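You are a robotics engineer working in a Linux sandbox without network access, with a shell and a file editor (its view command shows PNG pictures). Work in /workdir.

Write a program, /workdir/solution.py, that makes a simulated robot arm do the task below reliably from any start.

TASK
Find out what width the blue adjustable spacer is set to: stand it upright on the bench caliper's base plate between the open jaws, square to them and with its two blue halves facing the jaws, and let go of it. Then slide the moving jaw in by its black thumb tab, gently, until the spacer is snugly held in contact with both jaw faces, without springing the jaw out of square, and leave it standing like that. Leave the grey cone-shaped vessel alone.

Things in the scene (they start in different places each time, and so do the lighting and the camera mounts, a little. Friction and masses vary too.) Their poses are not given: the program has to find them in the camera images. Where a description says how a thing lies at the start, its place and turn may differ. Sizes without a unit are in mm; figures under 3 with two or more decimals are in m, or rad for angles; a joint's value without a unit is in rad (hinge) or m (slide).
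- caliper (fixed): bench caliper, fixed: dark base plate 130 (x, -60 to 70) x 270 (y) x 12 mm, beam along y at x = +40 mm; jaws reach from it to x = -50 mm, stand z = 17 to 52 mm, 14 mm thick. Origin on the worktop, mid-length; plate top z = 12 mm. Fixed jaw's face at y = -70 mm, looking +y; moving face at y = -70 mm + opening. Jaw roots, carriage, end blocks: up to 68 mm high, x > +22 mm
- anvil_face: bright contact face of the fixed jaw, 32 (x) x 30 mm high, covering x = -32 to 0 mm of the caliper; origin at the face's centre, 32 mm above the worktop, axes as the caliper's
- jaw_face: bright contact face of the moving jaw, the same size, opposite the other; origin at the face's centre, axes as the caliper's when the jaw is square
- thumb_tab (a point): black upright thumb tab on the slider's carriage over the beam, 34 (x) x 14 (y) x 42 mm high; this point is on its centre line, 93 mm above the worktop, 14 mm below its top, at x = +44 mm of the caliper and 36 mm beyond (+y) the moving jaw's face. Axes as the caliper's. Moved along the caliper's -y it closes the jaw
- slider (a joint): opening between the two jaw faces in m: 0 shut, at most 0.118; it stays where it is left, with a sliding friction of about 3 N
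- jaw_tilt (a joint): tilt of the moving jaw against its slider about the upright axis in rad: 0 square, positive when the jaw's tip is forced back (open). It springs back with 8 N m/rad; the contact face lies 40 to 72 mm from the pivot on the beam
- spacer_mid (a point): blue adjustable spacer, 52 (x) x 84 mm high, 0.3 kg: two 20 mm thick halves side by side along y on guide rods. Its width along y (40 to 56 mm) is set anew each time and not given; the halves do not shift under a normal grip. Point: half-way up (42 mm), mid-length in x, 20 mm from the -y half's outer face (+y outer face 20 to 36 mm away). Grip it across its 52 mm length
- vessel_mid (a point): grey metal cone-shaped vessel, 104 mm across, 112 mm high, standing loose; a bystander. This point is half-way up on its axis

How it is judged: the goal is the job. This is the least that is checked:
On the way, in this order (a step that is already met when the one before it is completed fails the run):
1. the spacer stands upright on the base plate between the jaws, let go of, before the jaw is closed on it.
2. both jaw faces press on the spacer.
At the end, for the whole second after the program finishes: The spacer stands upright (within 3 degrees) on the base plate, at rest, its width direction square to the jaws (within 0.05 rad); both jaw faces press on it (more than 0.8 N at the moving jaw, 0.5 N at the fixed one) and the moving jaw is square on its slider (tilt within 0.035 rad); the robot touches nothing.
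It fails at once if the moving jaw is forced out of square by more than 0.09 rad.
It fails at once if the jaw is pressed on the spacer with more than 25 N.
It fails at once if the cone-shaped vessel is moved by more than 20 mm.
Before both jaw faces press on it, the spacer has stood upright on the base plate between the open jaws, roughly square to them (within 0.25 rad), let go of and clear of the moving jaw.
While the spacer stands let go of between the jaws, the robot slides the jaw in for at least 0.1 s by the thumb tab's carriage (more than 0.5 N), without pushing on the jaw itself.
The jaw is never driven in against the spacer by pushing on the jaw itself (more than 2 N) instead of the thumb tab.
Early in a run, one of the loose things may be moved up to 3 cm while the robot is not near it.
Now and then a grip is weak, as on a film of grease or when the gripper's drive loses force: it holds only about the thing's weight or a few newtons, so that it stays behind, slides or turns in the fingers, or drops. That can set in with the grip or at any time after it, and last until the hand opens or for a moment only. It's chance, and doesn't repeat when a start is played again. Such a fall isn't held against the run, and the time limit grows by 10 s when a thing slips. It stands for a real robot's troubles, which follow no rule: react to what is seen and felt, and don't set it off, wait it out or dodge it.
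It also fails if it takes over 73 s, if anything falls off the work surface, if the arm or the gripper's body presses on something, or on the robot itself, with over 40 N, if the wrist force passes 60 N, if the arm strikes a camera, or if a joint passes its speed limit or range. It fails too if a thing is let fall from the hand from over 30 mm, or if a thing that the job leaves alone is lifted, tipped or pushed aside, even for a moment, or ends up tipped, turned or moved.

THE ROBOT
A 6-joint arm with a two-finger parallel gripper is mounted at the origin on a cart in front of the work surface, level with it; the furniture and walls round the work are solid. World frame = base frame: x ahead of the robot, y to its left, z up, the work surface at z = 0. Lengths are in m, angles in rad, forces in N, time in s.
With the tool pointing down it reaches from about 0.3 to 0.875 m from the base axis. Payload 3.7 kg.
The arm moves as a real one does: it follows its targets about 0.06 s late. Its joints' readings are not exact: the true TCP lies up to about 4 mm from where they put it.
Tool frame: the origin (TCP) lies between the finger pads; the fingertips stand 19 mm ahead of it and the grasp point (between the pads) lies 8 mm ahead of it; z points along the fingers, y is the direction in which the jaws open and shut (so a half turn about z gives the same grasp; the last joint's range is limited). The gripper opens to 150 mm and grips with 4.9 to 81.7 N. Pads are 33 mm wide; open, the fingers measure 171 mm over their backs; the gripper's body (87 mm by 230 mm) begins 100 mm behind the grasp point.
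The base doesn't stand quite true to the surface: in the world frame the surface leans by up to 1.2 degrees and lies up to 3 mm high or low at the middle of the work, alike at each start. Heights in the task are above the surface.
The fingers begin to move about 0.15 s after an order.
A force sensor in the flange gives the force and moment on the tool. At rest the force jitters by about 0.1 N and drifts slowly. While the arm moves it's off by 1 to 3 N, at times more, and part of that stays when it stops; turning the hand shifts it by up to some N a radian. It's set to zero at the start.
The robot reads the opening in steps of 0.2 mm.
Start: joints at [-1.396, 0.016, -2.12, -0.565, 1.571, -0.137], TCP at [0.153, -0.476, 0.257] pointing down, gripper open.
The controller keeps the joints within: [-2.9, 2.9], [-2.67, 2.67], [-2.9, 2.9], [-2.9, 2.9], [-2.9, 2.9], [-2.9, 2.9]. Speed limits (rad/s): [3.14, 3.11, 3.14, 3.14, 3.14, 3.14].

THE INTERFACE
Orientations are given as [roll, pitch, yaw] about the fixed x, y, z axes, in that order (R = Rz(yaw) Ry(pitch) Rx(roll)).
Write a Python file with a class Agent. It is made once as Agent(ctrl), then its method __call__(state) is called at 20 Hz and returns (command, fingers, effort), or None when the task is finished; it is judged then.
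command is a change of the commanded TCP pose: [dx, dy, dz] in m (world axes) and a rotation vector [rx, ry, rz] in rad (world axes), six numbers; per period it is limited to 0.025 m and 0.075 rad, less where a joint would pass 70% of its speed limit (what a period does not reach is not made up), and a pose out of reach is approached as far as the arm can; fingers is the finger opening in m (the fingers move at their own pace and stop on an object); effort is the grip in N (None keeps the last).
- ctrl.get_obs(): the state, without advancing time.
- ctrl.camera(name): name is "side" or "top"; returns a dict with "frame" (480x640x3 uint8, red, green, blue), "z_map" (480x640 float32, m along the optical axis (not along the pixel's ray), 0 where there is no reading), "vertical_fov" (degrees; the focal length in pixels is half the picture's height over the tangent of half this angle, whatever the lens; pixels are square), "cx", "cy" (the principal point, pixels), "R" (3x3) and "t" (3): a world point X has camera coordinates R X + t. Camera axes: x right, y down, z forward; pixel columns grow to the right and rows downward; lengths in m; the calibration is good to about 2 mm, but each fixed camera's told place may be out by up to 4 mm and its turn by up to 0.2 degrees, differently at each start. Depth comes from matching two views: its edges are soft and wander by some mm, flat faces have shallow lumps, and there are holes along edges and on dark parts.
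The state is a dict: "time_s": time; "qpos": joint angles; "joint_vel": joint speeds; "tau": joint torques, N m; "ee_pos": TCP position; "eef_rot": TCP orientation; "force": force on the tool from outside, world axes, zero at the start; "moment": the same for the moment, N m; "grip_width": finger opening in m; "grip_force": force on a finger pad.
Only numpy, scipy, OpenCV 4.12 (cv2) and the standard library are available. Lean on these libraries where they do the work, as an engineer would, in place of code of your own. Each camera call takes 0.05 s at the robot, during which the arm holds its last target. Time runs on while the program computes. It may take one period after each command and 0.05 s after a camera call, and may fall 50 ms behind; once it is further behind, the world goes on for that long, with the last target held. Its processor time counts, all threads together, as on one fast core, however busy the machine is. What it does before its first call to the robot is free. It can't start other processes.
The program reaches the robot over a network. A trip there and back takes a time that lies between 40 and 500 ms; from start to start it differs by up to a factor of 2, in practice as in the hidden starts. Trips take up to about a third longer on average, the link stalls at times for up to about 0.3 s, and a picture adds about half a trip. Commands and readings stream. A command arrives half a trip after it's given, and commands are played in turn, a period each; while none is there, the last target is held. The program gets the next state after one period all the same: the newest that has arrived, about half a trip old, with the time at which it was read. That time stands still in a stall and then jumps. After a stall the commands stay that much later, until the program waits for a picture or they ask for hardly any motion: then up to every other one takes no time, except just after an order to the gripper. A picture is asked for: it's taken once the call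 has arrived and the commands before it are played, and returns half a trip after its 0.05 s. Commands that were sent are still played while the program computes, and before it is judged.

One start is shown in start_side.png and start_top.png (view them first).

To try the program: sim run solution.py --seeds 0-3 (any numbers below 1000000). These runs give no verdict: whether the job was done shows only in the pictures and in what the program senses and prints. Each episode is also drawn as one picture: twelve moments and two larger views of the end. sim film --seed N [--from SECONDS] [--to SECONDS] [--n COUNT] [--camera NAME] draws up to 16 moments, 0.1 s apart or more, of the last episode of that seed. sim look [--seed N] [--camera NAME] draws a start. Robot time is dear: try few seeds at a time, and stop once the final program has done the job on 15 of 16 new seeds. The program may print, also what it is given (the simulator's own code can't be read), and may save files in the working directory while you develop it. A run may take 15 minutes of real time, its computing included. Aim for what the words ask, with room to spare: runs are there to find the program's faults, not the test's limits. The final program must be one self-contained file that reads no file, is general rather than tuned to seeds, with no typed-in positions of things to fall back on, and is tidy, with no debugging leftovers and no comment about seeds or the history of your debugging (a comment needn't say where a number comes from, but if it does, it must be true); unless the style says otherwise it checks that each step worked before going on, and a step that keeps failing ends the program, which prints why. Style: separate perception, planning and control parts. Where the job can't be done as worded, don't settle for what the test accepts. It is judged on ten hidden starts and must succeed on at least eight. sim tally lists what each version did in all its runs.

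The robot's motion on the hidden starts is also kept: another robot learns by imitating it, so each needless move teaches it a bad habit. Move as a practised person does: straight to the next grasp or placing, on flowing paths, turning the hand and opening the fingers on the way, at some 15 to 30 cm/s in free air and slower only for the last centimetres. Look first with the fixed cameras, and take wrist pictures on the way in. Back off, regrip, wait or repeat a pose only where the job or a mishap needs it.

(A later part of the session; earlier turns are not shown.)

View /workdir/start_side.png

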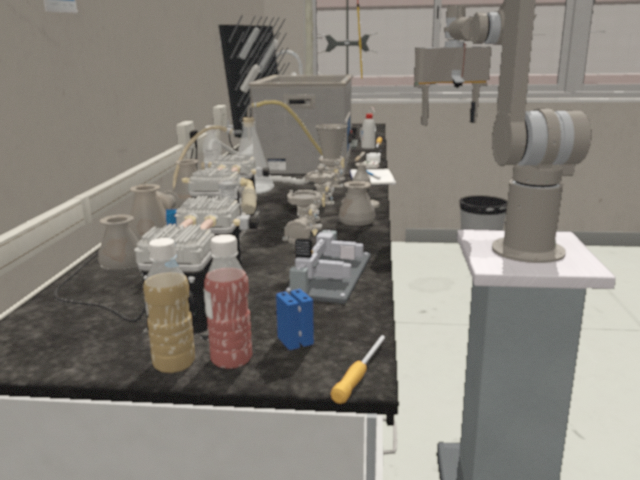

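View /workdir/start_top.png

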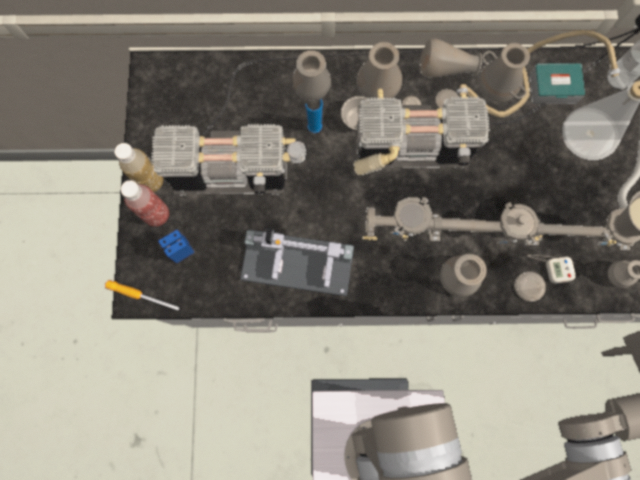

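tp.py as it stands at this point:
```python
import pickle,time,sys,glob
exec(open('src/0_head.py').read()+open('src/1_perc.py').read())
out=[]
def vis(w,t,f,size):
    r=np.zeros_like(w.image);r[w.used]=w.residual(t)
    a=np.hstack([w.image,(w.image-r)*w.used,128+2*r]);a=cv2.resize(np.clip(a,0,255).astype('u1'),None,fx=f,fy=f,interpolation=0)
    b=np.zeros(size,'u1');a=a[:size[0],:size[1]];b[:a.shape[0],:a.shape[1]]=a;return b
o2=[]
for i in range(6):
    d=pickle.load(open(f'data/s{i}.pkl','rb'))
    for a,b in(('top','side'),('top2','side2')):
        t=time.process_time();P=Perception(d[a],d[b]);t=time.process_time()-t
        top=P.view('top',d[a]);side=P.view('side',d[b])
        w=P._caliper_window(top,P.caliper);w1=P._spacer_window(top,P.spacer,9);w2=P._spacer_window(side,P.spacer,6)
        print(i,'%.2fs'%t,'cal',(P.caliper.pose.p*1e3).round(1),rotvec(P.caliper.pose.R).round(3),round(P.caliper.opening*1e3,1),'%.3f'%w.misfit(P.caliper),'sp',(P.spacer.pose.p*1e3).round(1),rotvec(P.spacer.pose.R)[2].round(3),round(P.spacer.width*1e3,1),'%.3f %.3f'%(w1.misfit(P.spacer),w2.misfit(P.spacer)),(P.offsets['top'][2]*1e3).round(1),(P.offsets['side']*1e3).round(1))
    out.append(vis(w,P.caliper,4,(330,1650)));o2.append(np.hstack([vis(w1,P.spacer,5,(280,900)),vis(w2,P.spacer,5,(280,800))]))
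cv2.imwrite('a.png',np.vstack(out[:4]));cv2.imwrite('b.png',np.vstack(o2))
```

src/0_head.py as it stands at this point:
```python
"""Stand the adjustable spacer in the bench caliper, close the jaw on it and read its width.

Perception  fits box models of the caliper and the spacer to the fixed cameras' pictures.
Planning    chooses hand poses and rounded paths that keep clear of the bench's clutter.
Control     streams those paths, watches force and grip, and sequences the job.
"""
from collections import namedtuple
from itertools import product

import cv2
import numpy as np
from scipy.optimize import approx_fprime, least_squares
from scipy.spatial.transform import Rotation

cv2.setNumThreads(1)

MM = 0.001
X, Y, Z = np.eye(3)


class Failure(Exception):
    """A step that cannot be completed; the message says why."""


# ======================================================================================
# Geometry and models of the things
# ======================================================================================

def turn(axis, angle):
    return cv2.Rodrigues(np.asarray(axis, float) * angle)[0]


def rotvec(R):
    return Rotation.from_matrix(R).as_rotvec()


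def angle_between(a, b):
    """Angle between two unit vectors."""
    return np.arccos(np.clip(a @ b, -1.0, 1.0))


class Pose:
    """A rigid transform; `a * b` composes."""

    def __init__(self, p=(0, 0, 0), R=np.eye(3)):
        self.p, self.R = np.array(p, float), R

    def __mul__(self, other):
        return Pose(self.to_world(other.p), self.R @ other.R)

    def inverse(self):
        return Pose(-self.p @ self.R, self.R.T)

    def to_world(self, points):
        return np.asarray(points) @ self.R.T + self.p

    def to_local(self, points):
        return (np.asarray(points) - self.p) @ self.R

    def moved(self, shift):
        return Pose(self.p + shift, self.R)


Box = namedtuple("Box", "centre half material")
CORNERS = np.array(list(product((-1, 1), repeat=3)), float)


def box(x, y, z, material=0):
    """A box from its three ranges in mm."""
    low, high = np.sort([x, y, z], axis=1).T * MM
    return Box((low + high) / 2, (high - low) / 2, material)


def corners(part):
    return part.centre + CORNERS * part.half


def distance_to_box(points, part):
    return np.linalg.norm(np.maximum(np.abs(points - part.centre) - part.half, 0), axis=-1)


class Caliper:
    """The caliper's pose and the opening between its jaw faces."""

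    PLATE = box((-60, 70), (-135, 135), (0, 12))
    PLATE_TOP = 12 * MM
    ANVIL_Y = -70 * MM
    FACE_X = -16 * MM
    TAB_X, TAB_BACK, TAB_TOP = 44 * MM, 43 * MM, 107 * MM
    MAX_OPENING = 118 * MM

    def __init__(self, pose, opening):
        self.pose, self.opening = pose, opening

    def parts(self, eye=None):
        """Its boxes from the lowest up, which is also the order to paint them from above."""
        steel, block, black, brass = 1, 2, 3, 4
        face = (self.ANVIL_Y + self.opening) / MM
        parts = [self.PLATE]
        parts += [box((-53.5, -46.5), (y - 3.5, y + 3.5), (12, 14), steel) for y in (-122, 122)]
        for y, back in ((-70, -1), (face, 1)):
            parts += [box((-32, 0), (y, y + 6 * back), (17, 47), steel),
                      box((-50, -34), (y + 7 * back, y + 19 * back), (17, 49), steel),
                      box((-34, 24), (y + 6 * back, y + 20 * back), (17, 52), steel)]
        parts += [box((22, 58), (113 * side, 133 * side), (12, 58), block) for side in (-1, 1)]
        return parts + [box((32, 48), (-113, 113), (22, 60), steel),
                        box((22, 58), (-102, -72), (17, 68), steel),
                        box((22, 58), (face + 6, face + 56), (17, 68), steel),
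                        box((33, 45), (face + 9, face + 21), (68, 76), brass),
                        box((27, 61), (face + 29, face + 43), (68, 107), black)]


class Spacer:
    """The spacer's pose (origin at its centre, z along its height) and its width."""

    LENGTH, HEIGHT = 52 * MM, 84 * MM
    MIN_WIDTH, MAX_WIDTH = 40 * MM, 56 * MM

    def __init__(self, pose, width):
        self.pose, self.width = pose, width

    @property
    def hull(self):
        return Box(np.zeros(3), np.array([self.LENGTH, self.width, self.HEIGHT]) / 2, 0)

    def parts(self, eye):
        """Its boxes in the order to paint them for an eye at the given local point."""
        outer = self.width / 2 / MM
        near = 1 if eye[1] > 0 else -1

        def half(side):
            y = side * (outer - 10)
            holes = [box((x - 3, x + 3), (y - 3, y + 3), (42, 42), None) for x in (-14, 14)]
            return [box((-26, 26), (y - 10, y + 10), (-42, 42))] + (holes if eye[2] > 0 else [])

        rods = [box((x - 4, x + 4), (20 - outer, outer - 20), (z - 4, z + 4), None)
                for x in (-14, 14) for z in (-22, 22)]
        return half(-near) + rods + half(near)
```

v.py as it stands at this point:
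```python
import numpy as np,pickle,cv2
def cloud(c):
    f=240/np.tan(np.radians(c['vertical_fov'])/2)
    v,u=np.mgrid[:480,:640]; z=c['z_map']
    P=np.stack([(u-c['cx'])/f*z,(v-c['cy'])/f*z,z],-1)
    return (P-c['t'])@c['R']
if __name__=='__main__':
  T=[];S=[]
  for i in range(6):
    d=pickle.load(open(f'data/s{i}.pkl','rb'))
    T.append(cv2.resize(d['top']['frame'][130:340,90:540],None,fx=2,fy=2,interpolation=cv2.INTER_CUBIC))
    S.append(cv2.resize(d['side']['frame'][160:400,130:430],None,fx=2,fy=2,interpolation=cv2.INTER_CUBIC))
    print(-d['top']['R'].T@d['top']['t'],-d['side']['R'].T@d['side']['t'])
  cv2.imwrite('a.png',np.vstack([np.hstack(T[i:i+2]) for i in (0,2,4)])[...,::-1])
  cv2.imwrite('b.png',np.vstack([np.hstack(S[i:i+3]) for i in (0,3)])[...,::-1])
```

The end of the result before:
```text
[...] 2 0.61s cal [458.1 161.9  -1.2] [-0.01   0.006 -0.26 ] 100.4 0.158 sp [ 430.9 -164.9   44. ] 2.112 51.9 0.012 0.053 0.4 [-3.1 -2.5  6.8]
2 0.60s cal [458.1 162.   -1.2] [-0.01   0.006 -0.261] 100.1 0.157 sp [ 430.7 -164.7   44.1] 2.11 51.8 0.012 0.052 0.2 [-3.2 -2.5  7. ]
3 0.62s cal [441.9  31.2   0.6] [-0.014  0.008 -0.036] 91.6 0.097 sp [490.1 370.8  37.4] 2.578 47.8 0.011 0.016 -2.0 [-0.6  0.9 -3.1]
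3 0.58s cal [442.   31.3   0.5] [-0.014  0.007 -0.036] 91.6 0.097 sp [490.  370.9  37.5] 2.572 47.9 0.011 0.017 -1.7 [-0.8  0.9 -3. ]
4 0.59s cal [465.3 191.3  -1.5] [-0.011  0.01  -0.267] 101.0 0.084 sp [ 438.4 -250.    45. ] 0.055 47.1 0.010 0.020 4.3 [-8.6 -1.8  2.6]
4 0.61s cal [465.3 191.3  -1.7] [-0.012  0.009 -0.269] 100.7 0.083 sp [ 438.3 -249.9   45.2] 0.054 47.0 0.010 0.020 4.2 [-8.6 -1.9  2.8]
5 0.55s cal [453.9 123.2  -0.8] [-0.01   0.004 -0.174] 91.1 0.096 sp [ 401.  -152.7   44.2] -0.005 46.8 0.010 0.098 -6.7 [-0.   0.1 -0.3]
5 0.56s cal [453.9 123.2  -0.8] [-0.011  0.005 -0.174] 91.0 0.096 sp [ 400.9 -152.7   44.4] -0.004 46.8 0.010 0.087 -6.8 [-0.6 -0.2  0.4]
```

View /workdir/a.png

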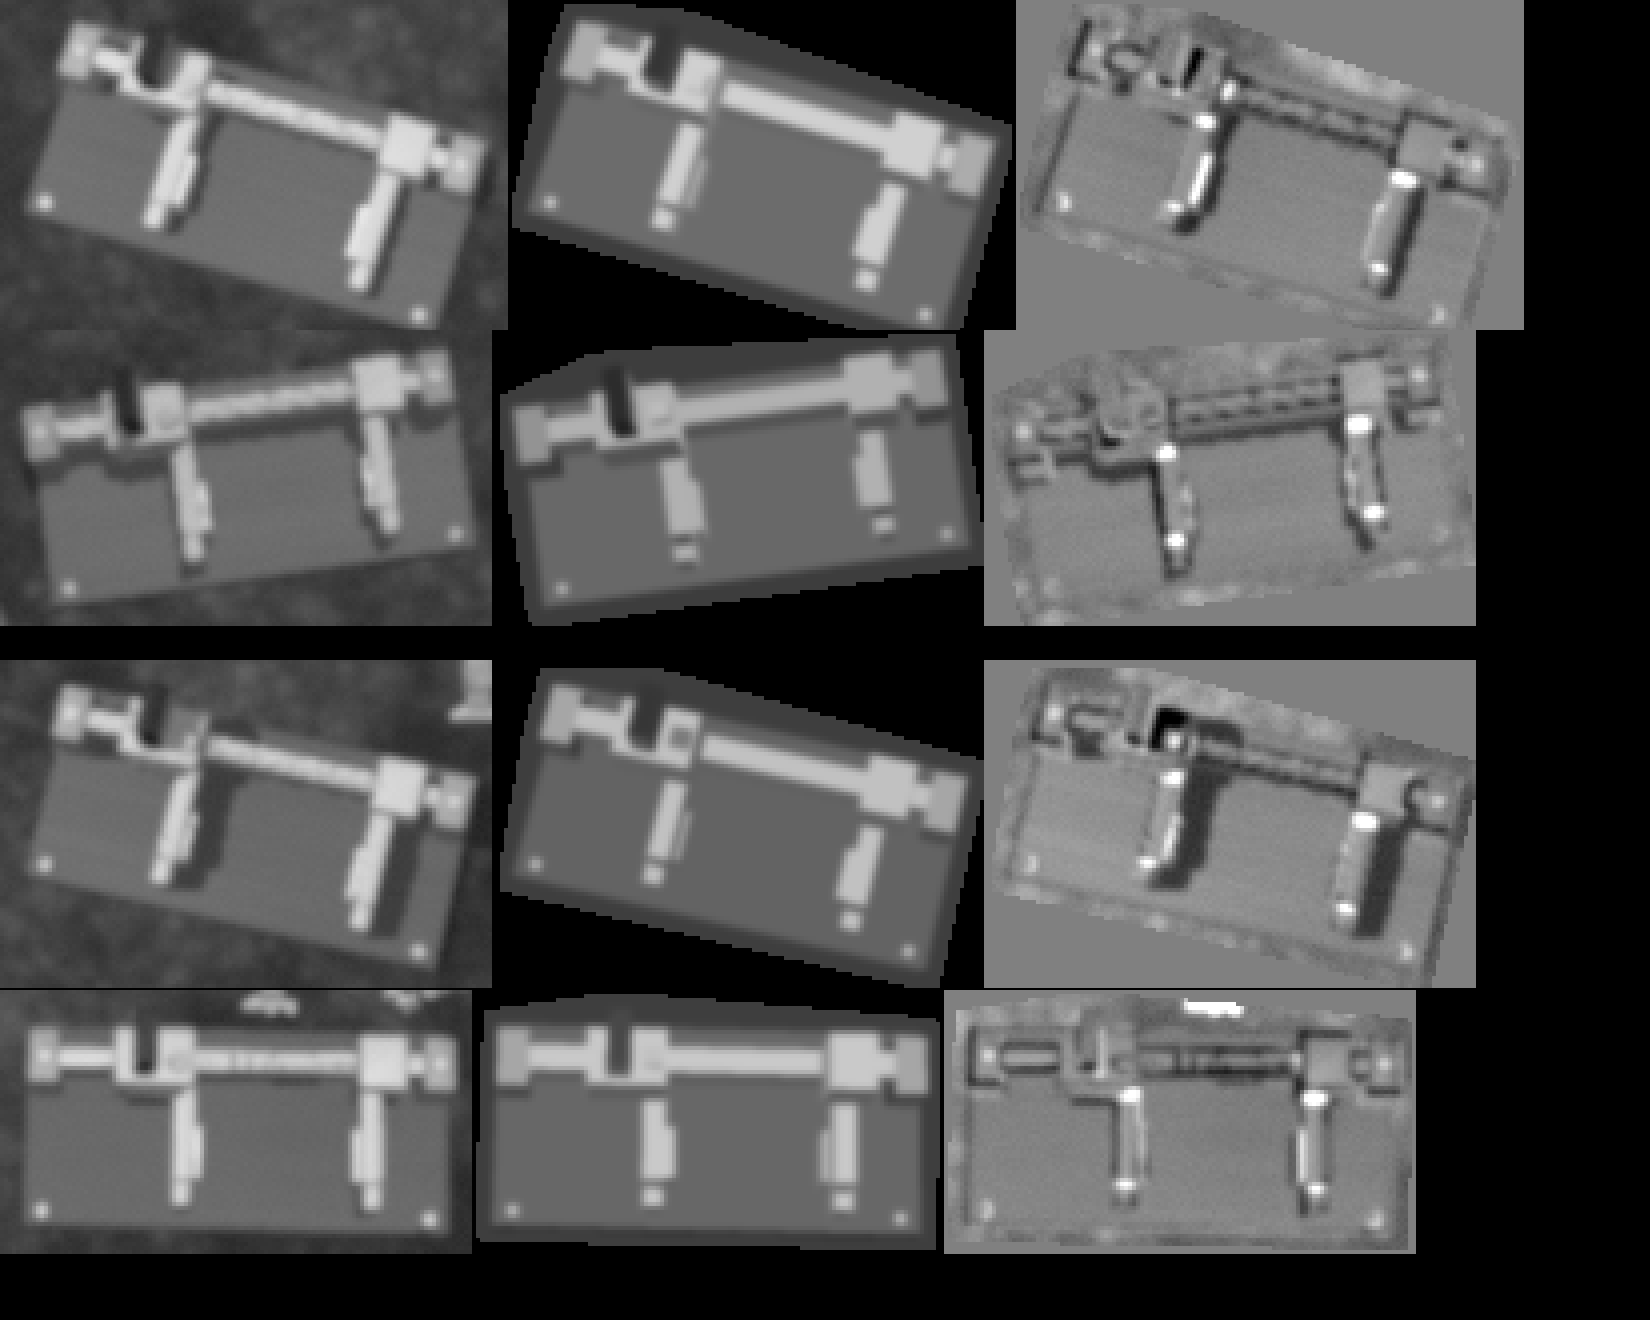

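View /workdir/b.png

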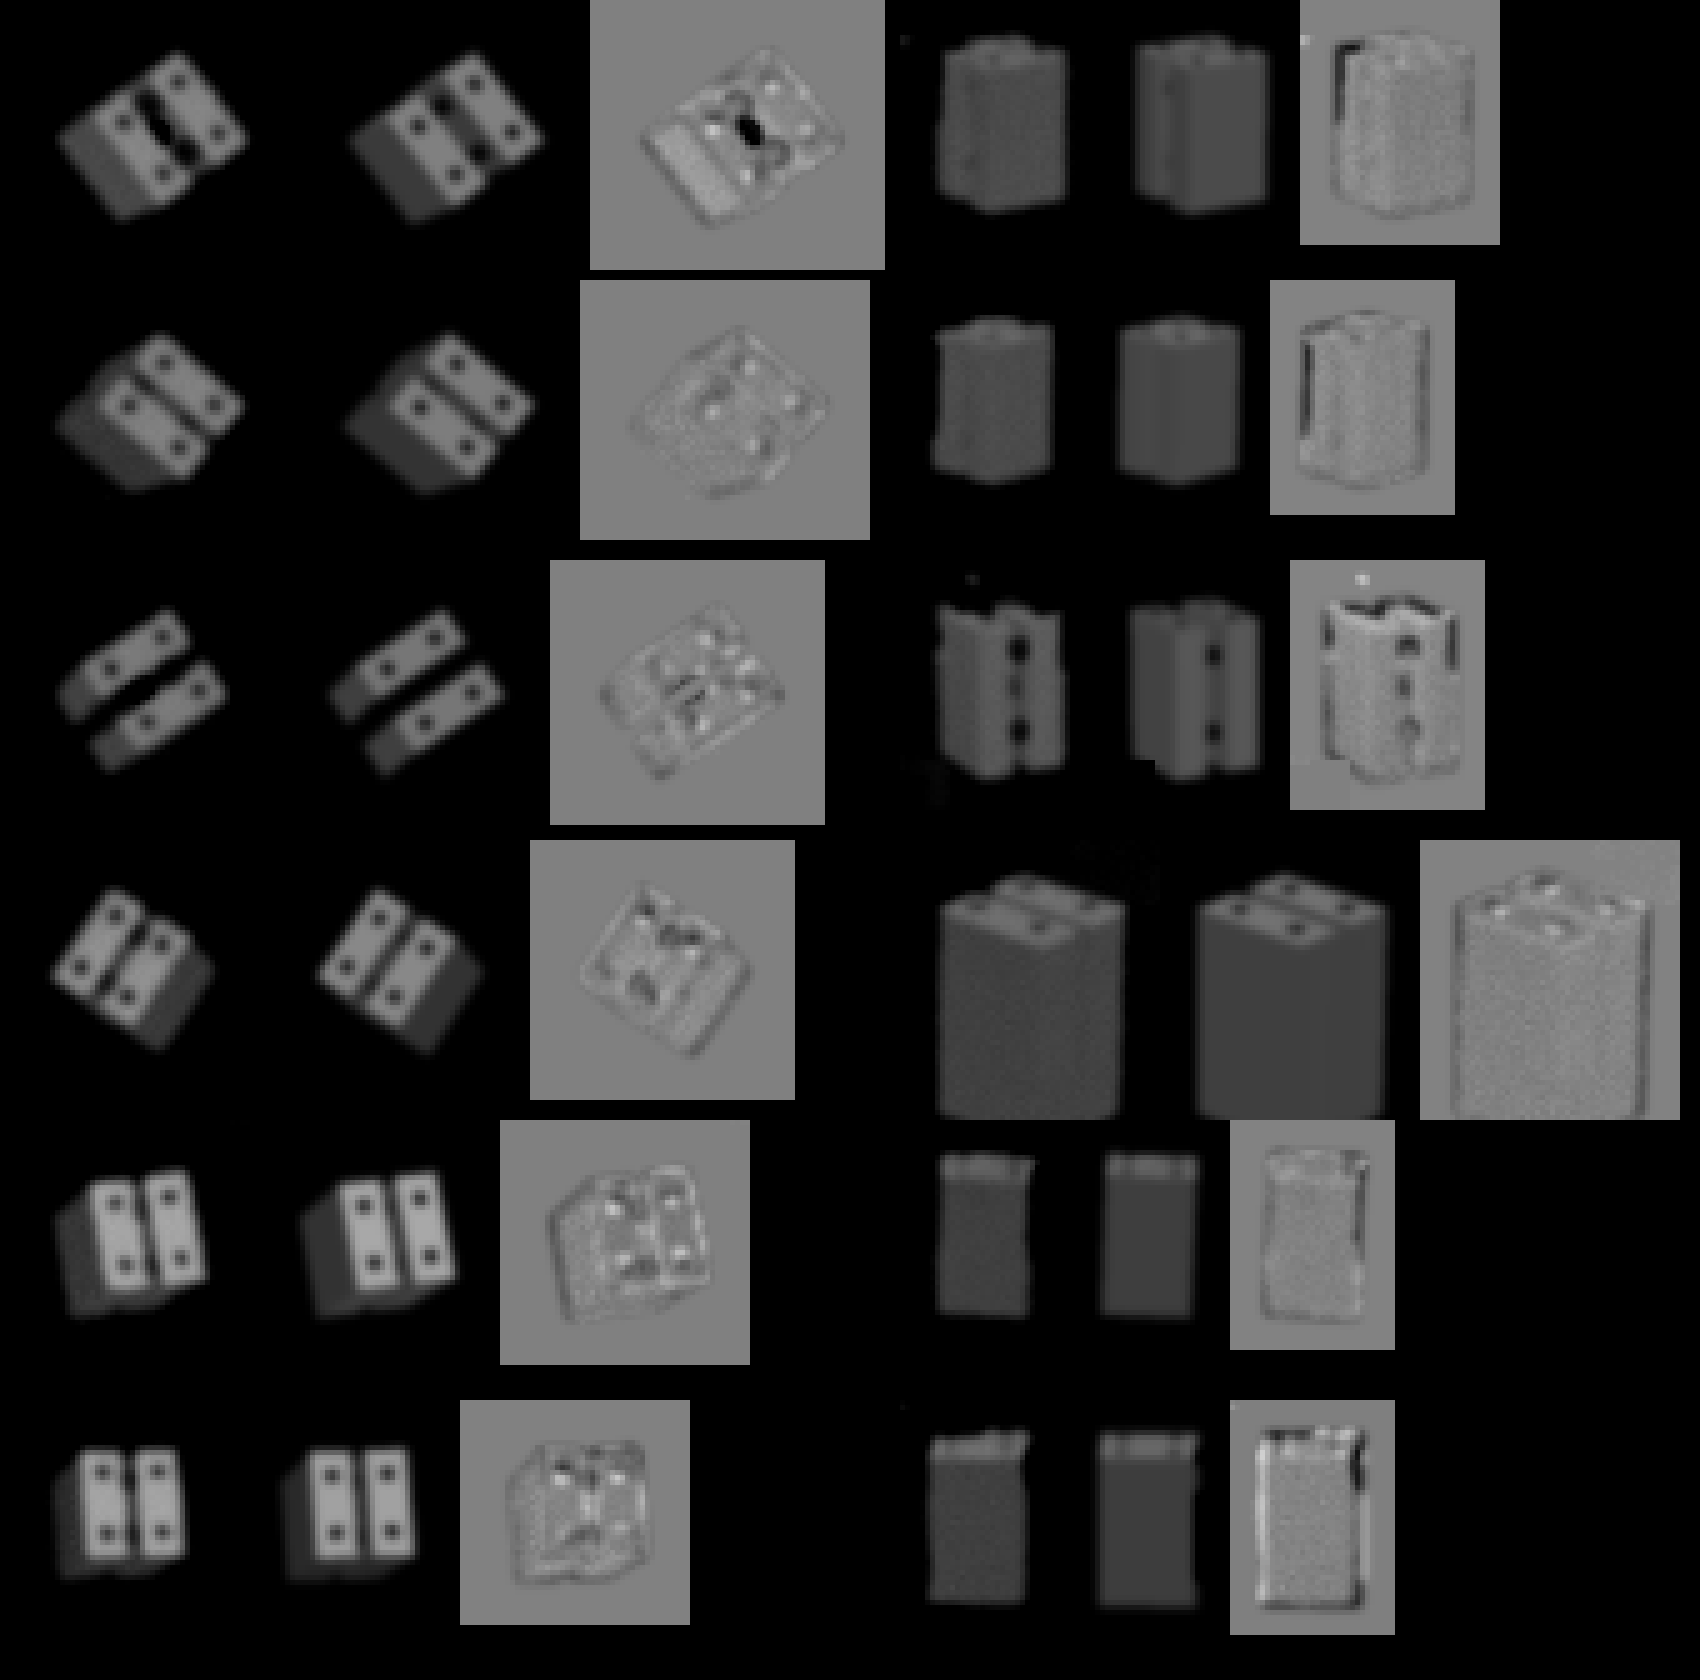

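```bash
cd /workdir; python3 - <<'E'
s=open('src/0_head.py').read()
a=s.index('    def parts(self, eye=None):');b=s.index('class Spacer:')
s=s[:a]+'''    def parts(self, eye=(0, 0, 1)):
        """Its boxes, plate first, in the order to paint them for an eye above its open side."""
        steel, block, black, brass, polished = 1, 2, 3, 4, 5
        face = (self.ANVIL_Y + self.opening) / MM
        parts = [self.PLATE]
        parts += [box((-54, -46), (y - 4, y + 4), (12, 14), polished) for y in (-122, 122)]
        parts += [box((22, 58), (114 * side, 134 * side), (12, 58), block) for side in (-1, 1)]
        parts += [box((33, 47), (-114, 114), (22, 60), steel),
                  box((22, 58), (-102, -72), (17, 68), steel),
                  box((22, 58), (face + 7, face + 56), (17, 68), steel),
                  box((33, 45), (face + 9, face + 21), (68, 76), brass),
                  box((27, 61), (face + 29, face + 43), (68, 107), black)]
        for y, back in ((-70, -1), (face, 1)):
            pad = box((-32, 0), (y, y + 6 * back), (17, 47), polished)
            jaw = box((-34, 22), (y + 6 * back, y + 20 * back), (17, 52), steel)
            parts += [pad, jaw] if (eye[1] - jaw.centre[1]) * back > 0 else [jaw, pad]
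            parts.append(box((-50, -34), (y + 7 * back, y + 19 * back), (17, 49), steel))
        return parts


'''+s[b:]
s=s.replace('''        return half(-near) + rods + half(near)''','''        screw = box((-5, 5), (20 - outer, outer - 20), (-5, 5), None)
        return half(-near) + rods + [screw] + half(near)''').replace("for x in (-14, 14)]\n            return","for x in (-15, 15)]\n            return")
open('src/0_head.py','w').write(s)
s=open('src/1_perc.py').read()
s=s.rstrip('\n')+'''

    def track_spacer(self, view, expected):
        """The spacer near `expected`, standing on the same level, or None if it isn't seen so."""
        window = self._spacer_window(view, expected, 6)
        if window.misfit(expected) > 0.12:
            window = self._spacer_window(view, expected, 24)
            shifts = product(np.arange(-30, 31, 10) * MM, np.arange(-30, 31, 15) * MM)
            expected = min((Spacer(expected.pose.moved(self.surface.R[:, :2] @ shift), expected.width)
                            for shift in shifts), key=window.misfit)
            window = self._spacer_window(view, expected, 8)

        def build(d):
            moved = expected.pose.moved(self.surface.R[:, :2] @ d[:2])
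            return Spacer(moved * Pose(R=turn(Z, d[2])), expected.width)

        found = fit([window], build, np.array([MM, 2 * MM, 0.05]), 6)
        return found if window.misfit(found) < 0.2 else None


'''
open('src/1_perc.py','w').write(s)
E
cat > src/2_plan.py <<'E'
# ======================================================================================
# Planning
# ======================================================================================

PERIOD = 0.05
HAND_DOWN = turn(X, np.pi)
TIP_AHEAD, GRASP_AHEAD = 19 * MM, 8 * MM
PAD_HALF_WIDTH = 16.5 * MM

Transfer = namedtuple("Transfer", "grasp place span target")


def hand_parts(opening):
    """The hand in the tool frame: two fingers, the body with a margin, and the boss on its side."""
    inner = opening / 2 / MM
    return [box((-16.5, 16.5), (side * inner, side * (inner + 10.5)), (-92, 19)) for side in (-1, 1)] + [
        box((-51, 51), (-123, 123), (-350, -85)), box((-90, 0), (-25, 25), (-350, -85))]


def backed_off(hand, distance):
    return hand.moved(-distance * hand.R[:, 2])


def split_rotation(R):
    """A hand's orientation as (lean x, lean y, heading): a turn about the upright, then a lean."""
    upright = R @ HAND_DOWN
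    heading = np.arctan2(upright[1, 0] - upright[0, 1], upright[0, 0] + upright[1, 1])
    return np.array([*rotvec(upright @ turn(Z, -heading))[:2], heading])


def join_rotation(angles):
    return turn([angles[0], angles[1], 0], 1.0) @ turn(Z, angles[2]) @ HAND_DOWN


class Path:
    """A line through points with rounded corners, along which the hand turns smoothly."""

    ACCELERATION = 0.7
    TURN_RATE = 1.15

    def __init__(self, points, rounding, angles, straight=(0.0, 0.0)):
        """`angles` are the orientations at both ends; they are kept over the `straight` lengths."""
        points = np.array(points)
        legs = np.linalg.norm(np.diff(points, axis=0), axis=1) + 1e-9
        room = legs / 2
        room[[0, -1]] = legs[[0, -1]]
        t = np.linspace(0, 1, 120)[:, None]
        line = [points[:1]]
        for i, size in enumerate(rounding, 1):
            before = points[i] + (points[i - 1] - points[i]) * min(size, room[i - 1]) / legs[i - 1]
            after = points[i] + (points[i + 1] - points[i]) * min(size, room[i]) / legs[i]
            line.append((1 - t) ** 2 * before + 2 * t * (1 - t) * points[i] + t ** 2 * after)
        line = np.vstack(line + [points[-1:]])
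        along = np.r_[0, np.cumsum(np.linalg.norm(np.diff(line, axis=0), axis=1) + 1e-9)]
        self.length = along[-1]
        self.along = np.linspace(0, self.length, int(self.length / (2 * MM)) + 12)
        self.points = self._resample(self.along, along, line)
        first, last = np.minimum(straight, 0.4 * self.length)
        share = np.clip((self.along - first) / (self.length - first - last), 0, 1)
        self.angles = angles[0] + np.outer(share ** 2 * (3 - 2 * share), angles[1] - angles[0])

    @staticmethod
    def _resample(at, known, values):
        return np.column_stack([np.interp(at, known, column) for column in values.T])

    def samples(self, spacing):
        picks = np.linspace(0, len(self.along) - 1, int(self.length / spacing) + 2).astype(int)
        return [Pose(self.points[i], join_rotation(self.angles[i])) for i in picks]

    def timed(self, speed, tails=()):
        """One pose per period; each of `tails` is a (length, speed) limit on the path's end."""
        step = self.along[1]
        bend = np.linalg.norm(np.gradient(np.gradient(self.points, step, axis=0), step, axis=0), axis=1)
        twist = np.linalg.norm(np.gradient(self.angles, step, axis=0), axis=1)
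        limit = np.minimum(np.sqrt(self.ACCELERATION / (bend + 1e-6)), self.TURN_RATE / (twist + 1e-6))
        limit = np.minimum(limit, speed)
        for length, slow in tails:
            limit = np.where(self.along >= self.length - length, np.minimum(limit, slow), limit)
        limit[[0, -1]] = 0
        gain = 2 * self.ACCELERATION * self.along
        squared = np.minimum.accumulate(limit ** 2 - gain) + gain
        squared = np.minimum.accumulate((squared + gain)[::-1])[::-1] - gain
        pace = np.sqrt(np.maximum(squared, 0))
        times = np.r_[0, np.cumsum(2 * step / (pace[1:] + pace[:-1]))]
        ticks = np.linspace(0, times[-1], int(np.ceil(times[-1] / PERIOD)) + 1)[1:]
        return [Pose(point, join_rotation(angles)) for point, angles in
                zip(self._resample(ticks, times, self.points), self._resample(ticks, times, self.angles))]


class Planner:
    """Chooses hand poses and paths for the scene that perception reports."""

    GRASP_HEIGHT = 26 * MM      # of the grasp point over the spacer's centre
    ANVIL_GAP = 13 * MM         # left when setting down, for the errors of camera and arm
    TAB_GAP = 14 * MM           # left behind the tab, likewise
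    PUSH_HEIGHT = 86 * MM       # of the fingertips over the worktop
    HOVER = 52 * MM
    PICK_SLACK, RELEASE_SLACK = 44 * MM, 16 * MM
    CLEARANCE = 6 * MM
    WRIST_BEHIND = 0.3          # about how far the wrist lies behind the TCP

    def __init__(self, scene, hand, last_joint):
        self.scene = scene
        self.joint_zero = last_joint - self._azimuth(hand) + split_rotation(hand.R)[2]

    def _wrist(self, hand):
        return backed_off(hand, self.WRIST_BEHIND).p

    def _azimuth(self, hand):
        return np.arctan2(*self._wrist(hand)[1::-1])

    def _last_joint(self, hand):
        """Roughly where the last joint stands for this pose."""
        angle = self.joint_zero + self._azimuth(hand) - split_rotation(hand.R)[2]
        return (angle + np.pi) % (2 * np.pi) - np.pi

    def _angles(self, hand):
        """The split orientation, with the heading unwrapped as the last joint sees it."""
        return np.array([*split_rotation(hand.R)[:2],
                         self.joint_zero + self._azimuth(hand) - self._last_joint(hand)])

    def _turning(self, start, end):
        return np.linalg.norm(self._angles(end) - self._angles(start))

    def reachable(self, hand):
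        return (0.27 < np.hypot(*self._wrist(hand)[:2]) < 0.8 and abs(self._last_joint(hand)) < 2.55
                and angle_between(hand.R[:, 2], -Z) < np.radians(62))

    @staticmethod
    def _lid(pose, part):
        """Points over a box's top face."""
        spans = [np.linspace(-half, half, int(2 * half / (7 * MM)) + 2) for half in part.half[:2]]
        return pose.to_world(part.centre + np.array(list(product(*spans, part.half[2:]))))

    def obstacles(self, spacer=None):
        caliper = self.scene.caliper
        points = [self.scene.clutter] + [self._lid(caliper.pose, part) for part in caliper.parts()[3:]]
        if spacer is not None:
            lattice = np.array(list(product(np.linspace(-1, 1, 6), repeat=3)))
            points.append(spacer.pose.to_world(lattice * spacer.hull.half))
        return np.vstack(points)

    @staticmethod
    def _clearance(pose, parts, points):
        near = pose.to_local(points[np.abs(points[:, :2] - pose.p[:2]).max(axis=1) < 0.26])
        return min(distance_to_box(near, part).min(initial=0.1) for part in parts)

    def _hand_clearance(self, hand, opening, points):
        parts = hand_parts(opening)
        lowest = self.scene.height_of(hand.to_world(np.vstack([corners(part) for part in parts]))).min()
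        return min(self._clearance(hand, parts, points), lowest)

    @staticmethod
    def _cheapest(options, clearance, what):
        """Of (cost, choice) pairs the cheapest with full clearance, else the roomiest that fits."""
        best, most = None, MM
        for _, choice in sorted(options, key=lambda option: option[0]):
            room = clearance(choice)
            if room >= Planner.CLEARANCE:
                return choice
            if room > most:
                best, most = choice, room
        if best is None:
            raise Failure(f"there is no room for the hand to {what}")
        return best

    def seat(self, width):
        """Where the spacer is to be set down between the jaws."""
        caliper = self.scene.caliper
        gap = min(self.ANVIL_GAP, (caliper.opening - width) / 2)
        return caliper.pose * Pose([Caliper.FACE_X, Caliper.ANVIL_Y + gap + width / 2,
                                    Caliper.PLATE_TOP + Spacer.HEIGHT / 2])

    def transfer(self, hand, spacer):
        """A grip across the spacer's length that suits both its pick and its seat."""
        points, options = self.obstacles(), []
        seat = self.seat(spacer.width)
        for lean, side, flip in product(np.radians(np.arange(-50, 51, 10)), (-1, 1), (0, np.pi)):
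            R = turn(X, lean) @ turn(Z, side * np.pi / 2) @ HAND_DOWN
            grip = backed_off(Pose(self.GRASP_HEIGHT * Z, R), GRASP_AHEAD)
            target = seat * Pose(R=turn(Z, flip))
            move = Transfer(spacer.pose * grip, target * grip, Spacer.LENGTH, target)
            if self.reachable(move.grasp) and self.reachable(move.place):
                cost = 0.5 * self._turning(hand, move.grasp) + self._turning(move.grasp, move.place)
                options.append((cost + 8 * abs(lean), move))

        def clearance(move):
            return min(self._hand_clearance(pose, move.span + slack, points)
                       for end, slack in ((move.grasp, self.PICK_SLACK), (move.place, self.RELEASE_SLACK))
                       for pose in (end, backed_off(end, self.HOVER)))

        return self._cheapest(options, clearance, "move the spacer")

    def push_start(self, hand):
        """The pose of the shut fingers behind the thumb tab."""
        caliper, points, options = self.scene.caliper, self.obstacles(), []
        for lean, quarter in product(np.radians([0, 10, 20, 30]), range(4)):
            half_depth = PAD_HALF_WIDTH if quarter % 2 else 10.5 * MM
            y = Caliper.ANVIL_Y + caliper.opening + Caliper.TAB_BACK + self.TAB_GAP + half_depth
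            tip = Pose([Caliper.TAB_X + 8 * MM * np.tan(lean), y, self.PUSH_HEIGHT],
                       turn(Y, -lean) @ turn(Z, quarter * np.pi / 2) @ HAND_DOWN)
            start = caliper.pose * backed_off(tip, TIP_AHEAD)
            if self.reachable(start):
                options.append((self._turning(hand, start) + 3 * lean, start))
        stroke = -caliper.pose.R[:, 1] * (caliper.opening - Spacer.MIN_WIDTH + self.TAB_GAP)

        def clearance(start):
            return min(self._hand_clearance(start, 0, points),
                       *(self._hand_clearance(start.moved(share * stroke), 0, self.scene.clutter)
                         for share in (0.5, 1)))

        return self._cheapest(options, clearance, "push the thumb tab")

    def line(self, start, end):
        return Path([start.p, end.p], [], [self._angles(start), self._angles(end)])

    def arch(self, start, end, rise, fall, clearance, margin, spacing, straight=(0.0, 0.0)):
        """The lowest path that leaves along `rise`, arrives against `fall` and keeps the margin."""
        angles = [self._angles(start), self._angles(end)]
        ends = clearance(start), clearance(end)
        for extra in np.arange(0, 0.2, 12 * MM):
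            level = min(start.p[2] + rise[2], end.p[2] + fall[2]) + extra
            first, last = (pose.p + way + Z * max(level - pose.p[2] - way[2], 0)
                           for pose, way in ((start, rise), (end, fall)))
            via, rounding = [first, last], [0.06, 0.06]
            middle = (first + last) / 2
            radius = np.hypot(*middle[:2])
            if radius < 0.36 and np.linalg.norm(last - first) > 0.3:
                middle[:2] *= (0.74 - radius) / radius
                via, rounding = [first, middle, last], [0.06, 0.4, 0.09]
            path = Path([start.p, *via, end.p], rounding, angles, straight)
            if all(clearance(pose) >= min(margin, *(0.7 * room + 0.25 * np.linalg.norm((pose.p - at.p)[:2])
                                                    for room, at in zip(ends, (start, end))))
                   for pose in path.samples(spacing)):
                return path
        raise Failure("there is no free path for the hand")

    def reach(self, start, end, opening, spacer, rise=0.0, fall=30 * MM):
        """A path for the empty hand."""
        points = self.obstacles(spacer)
        distance = np.linalg.norm(end.p - start.p)
        return self.arch(start, end, -rise * start.R[:, 2], -fall * end.R[:, 2],
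                         lambda hand: self._hand_clearance(hand, opening, points),
                         20 * MM if distance > 0.2 else 8 * MM, max(distance / 20, 12 * MM), (rise, 0.0))

    def carry(self, start, end, move, spacer):
        """A path for the hand with the spacer in it."""
        points = self.obstacles()
        held = move.place.inverse() * move.target

        def clearance(hand):
            return min(self._hand_clearance(hand, move.span, points) + 10 * MM,
                       self._clearance(hand * held, [spacer.hull], points))

        return self.arch(start, end, 45 * MM * Z, 55 * MM * Z, clearance, 20 * MM, 15 * MM, (20 * MM, 55 * MM))


E
cat > src/3_ctrl.py <<'E'
# ======================================================================================
# Control
# ======================================================================================

class Arm:
    """Motion and grip primitives: generators that yield one command per period."""

    GRIP_EFFORT = 20.0

    def __init__(self, state):
        self.state = state
        self.target = self.pose
        self.fingers = state["grip_width"]

    @property
    def pose(self):
        return Pose(self.state["ee_pos"], Rotation.from_euler("xyz", self.state["eef_rot"]).as_matrix())

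    @property
    def force(self):
        return np.asarray(self.state["force"])

    def step(self, pose=None):
        pose = pose or self.target
        command = np.r_[pose.p - self.target.p, rotvec(pose.R @ self.target.R.T)]
        self.target = pose
        yield command, self.fingers, self.GRIP_EFFORT

    def follow(self, poses, stop=None):
        for pose in poses:
            if stop and stop():
                return True
            yield from self.step(pose)
        return False

    def wait(self, condition, seconds):
        for _ in range(round(seconds / PERIOD)):
            if condition():
                return True
            yield from self.step()
        return condition()


class Agent:
    def __init__(self, ctrl):
        self.ctrl = ctrl
        self.arm = None
        self.job = self.run()

    def __call__(self, state):
        self.arm = self.arm or Arm(state)
        self.arm.state = state
        return next(self.job, None)

    def run(self):
        arm=self.arm
        scene=Perception(self.ctrl.camera("top"),self.ctrl.camera("side"))
        plan=Planner(scene,arm.target,arm.state["qpos"][5])
        sp=scene.spacer
        print('W',sp.width,'open',scene.caliper.opening)
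        mv=plan.transfer(arm.target,sp)
        arm.fingers=mv.span+plan.PICK_SLACK
        self.tag='reach'
        yield from arm.follow(plan.reach(arm.target,backed_off(mv.grasp,plan.HOVER),arm.fingers,sp).timed(.3))
        s2=scene.track_spacer(scene.view('side',self.ctrl.camera('side')),sp)
        self.ctrl.camera('top')
        print('moved',s2.pose.p-sp.pose.p)
        if np.linalg.norm(s2.pose.p-sp.pose.p)>.005: sp=s2;mv=plan.transfer(arm.target,sp)
        self.tag='down'
        yield from arm.follow(plan.line(arm.target,mv.grasp).timed(.15))
        arm.fingers=0.03;self.tag='close'
        yield from arm.wait(lambda:arm.state['grip_force']>15,2)
        self.tag='carry'
        P=plan.carry(arm.target,mv.place.moved(.008*Z),mv,sp).timed(.25)
        yield from arm.follow(P)
        self.tag='set'
        yield from arm.wait(lambda:False,.4)
        f0=arm.force[2]
        yield from arm.follow(plan.line(arm.target,mv.place.moved(-.008*Z)).timed(.012),lambda:arm.force[2]-f0>4)
        yield from arm.wait(lambda:False,.4)
        arm.fingers=mv.span+plan.RELEASE_SLACK;self.tag='open'
        yield from arm.wait(lambda:arm.state['grip_width']>mv.span+.008,2)
        sp=Spacer(mv.target,sp.width)
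        st=plan.push_start(arm.target);self.tag='totab'
        z0=arm.target.p[2]
        for pose in plan.reach(arm.target,st,arm.fingers,sp,.045,.04).timed(.2):
            if pose.p[2]>z0+.034: arm.fingers=0
            yield from arm.step(pose)
        s2=scene.track_spacer(scene.view('side',self.ctrl.camera('side')),sp)
        print('placed',scene.caliper.pose.to_local(sp.pose.p),s2 and scene.caliper.pose.to_local(s2.pose.p))
        self.tag='wait'
        yield from arm.wait(lambda:False,.4)
        d=-scene.caliper.pose.R[:,1];f0=arm.force@d;self.d=d;self.p0=st.p
        L=plan.TAB_GAP+scene.caliper.opening-sp.width;print('L',L)
        self.tag='push'
        yield from arm.follow(plan.line(arm.target,st.moved(d*(L+.012))).timed(.04,[(.022,.004)]),lambda:f0-arm.force@d>9.5)
        self.tag='hold'
        yield from arm.wait(lambda:False,.6)
        end=arm.target;self.tag='back'
        yield from arm.follow(plan.line(arm.target,end.moved(-d*.004)).timed(.004))
        yield from arm.wait(lambda:False,3);f0=arm.force@d
        self.tag='again'
        yield from arm.follow(plan.line(arm.target,end).timed(.003))
        self.tag='away'
        yield from arm.follow(plan.reach(arm.target.moved(0),Pose(end.p-d*.02+.05*Z,end.R),0,None,0,0).timed(.1)) if 0 else arm.follow(plan.line(arm.target,end.moved(-d*.01)).timed(.05))
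        yield from arm.follow(plan.line(arm.target,end.moved(-d*.03+.06*Z)).timed(.2))
        self.ctrl.camera('top');self.ctrl.camera('side')
        yield from arm.follow(plan.line(arm.target,end.moved(-d*.15+.12*Z)).timed(.2))
        self.ctrl.camera('top');self.ctrl.camera('side')
E
cat > src/dev.py <<'E'


import pickle, time
_Agent = Agent
class _Ctrl:
    def __init__(s, c, log): s.c=c; s.log=log
    def get_obs(s): return s.c.get_obs()
    def camera(s, n):
        r=s.c.camera(n); s.log['shots'].append((n,len(s.log['rows']),r)); return r
class Agent(_Agent):
    def __init__(s, ctrl):
        s.log={'shots':[],'rows':[]}; super().__init__(_Ctrl(ctrl,s.log))
    def __call__(s, st):
        try:
            r=super().__call__(st)
        except Exception:
            import traceback; print(traceback.format_exc()); r=None
        g=s.job; names=[]
        while g is not None and hasattr(g,'gi_code'): names.append(g.gi_code.co_name); g=g.gi_yieldfrom
        s.log['rows'].append((getattr(s,'tag',None) or '/'.join(names[1:-1]),st,s.arm.target.p.copy(),s.arm.fingers))
        if r is None:
            n='/workdir/logs/%d.pkl'%time.time(); print(n); pickle.dump(s.log,open(n,'wb'))
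        return r
E
mkdir -p logs; cat > build.sh <<'E'
cat src/0_head.py src/1_perc.py src/2_plan.py src/3_ctrl.py > solution.py; cat solution.py src/dev.py > dev.py
E
sh build.sh; OMP_NUM_THREADS=1 python3 tp.py | cut -c1-150
cat > tq.py <<'E'
from solution import *
import pickle,time
for i in range(6):
    d=pickle.load(open(f'data/s{i}.pkl','rb'));S=Perception(d['top'],d['side']);h=Arm(d['st']).pose
    P=Planner(S,h,d['st']['qpos'][5]);T=[time.process_time()];tk=lambda:T.append(time.process_time())
    mv=P.transfer(h,S.spacer);tk()
    a=P.reach(h,backed_off(mv.grasp,P.HOVER),.096,S.spacer);ta=a.timed(.3);tk()
    s2=S.track_spacer(S.view('side',d['side2']),S.spacer);tk()
    b=P.carry(mv.grasp,mv.place,mv,S.spacer);tb=b.timed(.25);tk()
    st=P.push_start(mv.place);tk()
    c=P.reach(mv.place,st,.068,Spacer(mv.target,S.spacer.width),.045,.04);tc=c.timed(.2);tk()
    print(i,np.diff(T).round(2),[len(x)*.05 for x in(ta,tb,tc)],P._angles(mv.grasp).round(2),P._angles(mv.place).round(2),P._angles(st).round(2),'z',(b.points[:,2].max()-mv.grasp.p[2]).round(3),c.points[:,2].max().round(3),np.hypot(*a.points[:,:2].T).min().round(2),((s2.pose.p-S.spacer.pose.p)*1e3).round(1))
E
OMP_NUM_THREADS=1 python3 tq.py
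```

```text
0 0.77s cal [456.8 228.9  -1.6] [-0.01   0.007 -0.294] 103.4 0.060 sp [ 388.3 -208.2   44.8] 0.616 54.3 0.023 0.029 -5.0 [ 1.6 -1.4  5.1]
0 0.69s cal [456.8 229.1  -1.5] [-0.009  0.005 -0.294] 103.4 0.060 sp [ 388.5 -208.4   44.4] 0.616 54.1 0.024 0.025 -4.8 [ 2.  -1.2  4.8]
1 0.64s cal [519.4 227.6  -1.5] [-0.006  0.007  0.128] 96.5 0.069 sp [ 373.4 -278.8   44.6] 0.826 47.6 0.004 0.029 3.3 [-0.2  1.2 -3.8]
1 0.68s cal [519.4 227.6  -1.6] [-0.006  0.007  0.128] 96.5 0.069 sp [ 373.4 -278.8   44.6] 0.826 47.6 0.004 0.029 3.0 [-0.   1.2 -3.8]
2 0.64s cal [458.2 161.9  -1.2] [-0.01   0.006 -0.259] 100.2 0.121 sp [ 430.9 -164.8   44. ] 2.11 51.9 0.010 0.058 0.4 [-2.6 -2.4  6.6]
2 0.61s cal [458.2 162.   -1.2] [-0.01   0.006 -0.26 ] 100.0 0.120 sp [ 430.8 -164.8   44.1] 2.106 51.9 0.010 0.050 0.2 [-3.1 -2.5  6.9]
3 0.59s cal [441.9  31.4   0.6] [-0.014  0.008 -0.036] 91.5 0.064 sp [490.2 370.9  37.4] 2.578 47.7 0.008 0.015 -2.0 [-0.6  1.  -3.2]
3 0.63s cal [442.   31.4   0.5] [-0.014  0.007 -0.035] 91.5 0.064 sp [490.2 370.9  37.5] 2.577 47.8 0.008 0.016 -1.7 [-0.5  0.9 -2.9]
4 0.62s cal [465.2 191.3  -1.5] [-0.011  0.01  -0.267] 100.7 0.044 sp [ 438.3 -250.    45. ] 0.055 47.1 0.008 0.019 4.3 [-8.6 -1.8  2.7]
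4 0.61s cal [465.2 191.3  -1.7] [-0.012  0.009 -0.267] 100.7 0.044 sp [ 438.3 -249.9   45.2] 0.055 47.1 0.008 0.020 4.2 [-8.7 -1.9  2.9]
5 0.71s cal [453.9 123.5  -0.8] [-0.01   0.004 -0.172] 90.2 0.057 sp [ 401.  -152.7   44.2] -0.007 46.8 0.008 0.041 -6.7 [-2.1 -0.3  0.4]
5 0.62s cal [453.8 123.5  -0.8] [-0.011  0.005 -0.173] 90.2 0.058 sp [ 400.9 -152.7   44.4] -0.006 46.7 0.009 0.039 -6.8 [-2.2 -0.1 -0.2]
0 [0.05 0.02 0.03 0.14 0.02 0.03] [1.75, 2.75, 1.4000000000000001] [-0.01  0.01 -0.95] [-0.01  0.01 -1.86] [-0.01  0.01 -1.86] z 0.093 0.144 0.43 [-0.3 -0.7  0. ]
1 [0.05 0.02 0.02 0.16 0.02 0.03] [1.55, 2.95, 1.35] [-0.01  0.01 -0.74] [-0.01  0.01 -1.44] [ 0.02 -0.17 -1.44] z 0.081 0.144 0.46 [-0.3 -0.3  0. ]
2 [0.08 0.02 0.03 0.11 0.02 0.03] [2.0, 2.25, 1.5] [-0.01  0.01 -2.6 ] [-0.01  0.01 -1.83] [-0.01  0.01 -1.83] z 0.093 0.156 0.43 [-0.2  0.3 -0. ]
3 [0.05 0.03 0.03 0.24 0.01 0.03] [3.6, 2.9000000000000004, 1.35] [-0.01  0.01  1.01] [-0.01  0.01  1.54] [-0.01  0.01  1.54] z 0.141 0.146 0.38 [ 0.3 -0.4  0. ]
4 [0.08 0.02 0.02 0.16 0.02 0.03] [1.8, 2.7, 1.4000000000000001] [-0.01  0.01 -1.52] [-0.01  0.01 -1.84] [-0.06 -0.16 -1.84] z 0.093 0.144 0.47 [-0.2 -0.3  0. ]
5 [0.08 0.02 0.01 0.1  0.02 0.03] [1.9500000000000002, 2.0500000000000003, 1.35] [-0.01  0.   -1.58] [-0.01  0.   -1.74] [-0.01  0.   -1.74] z 0.093 0.145 0.41 [0. 0. 0.]
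```

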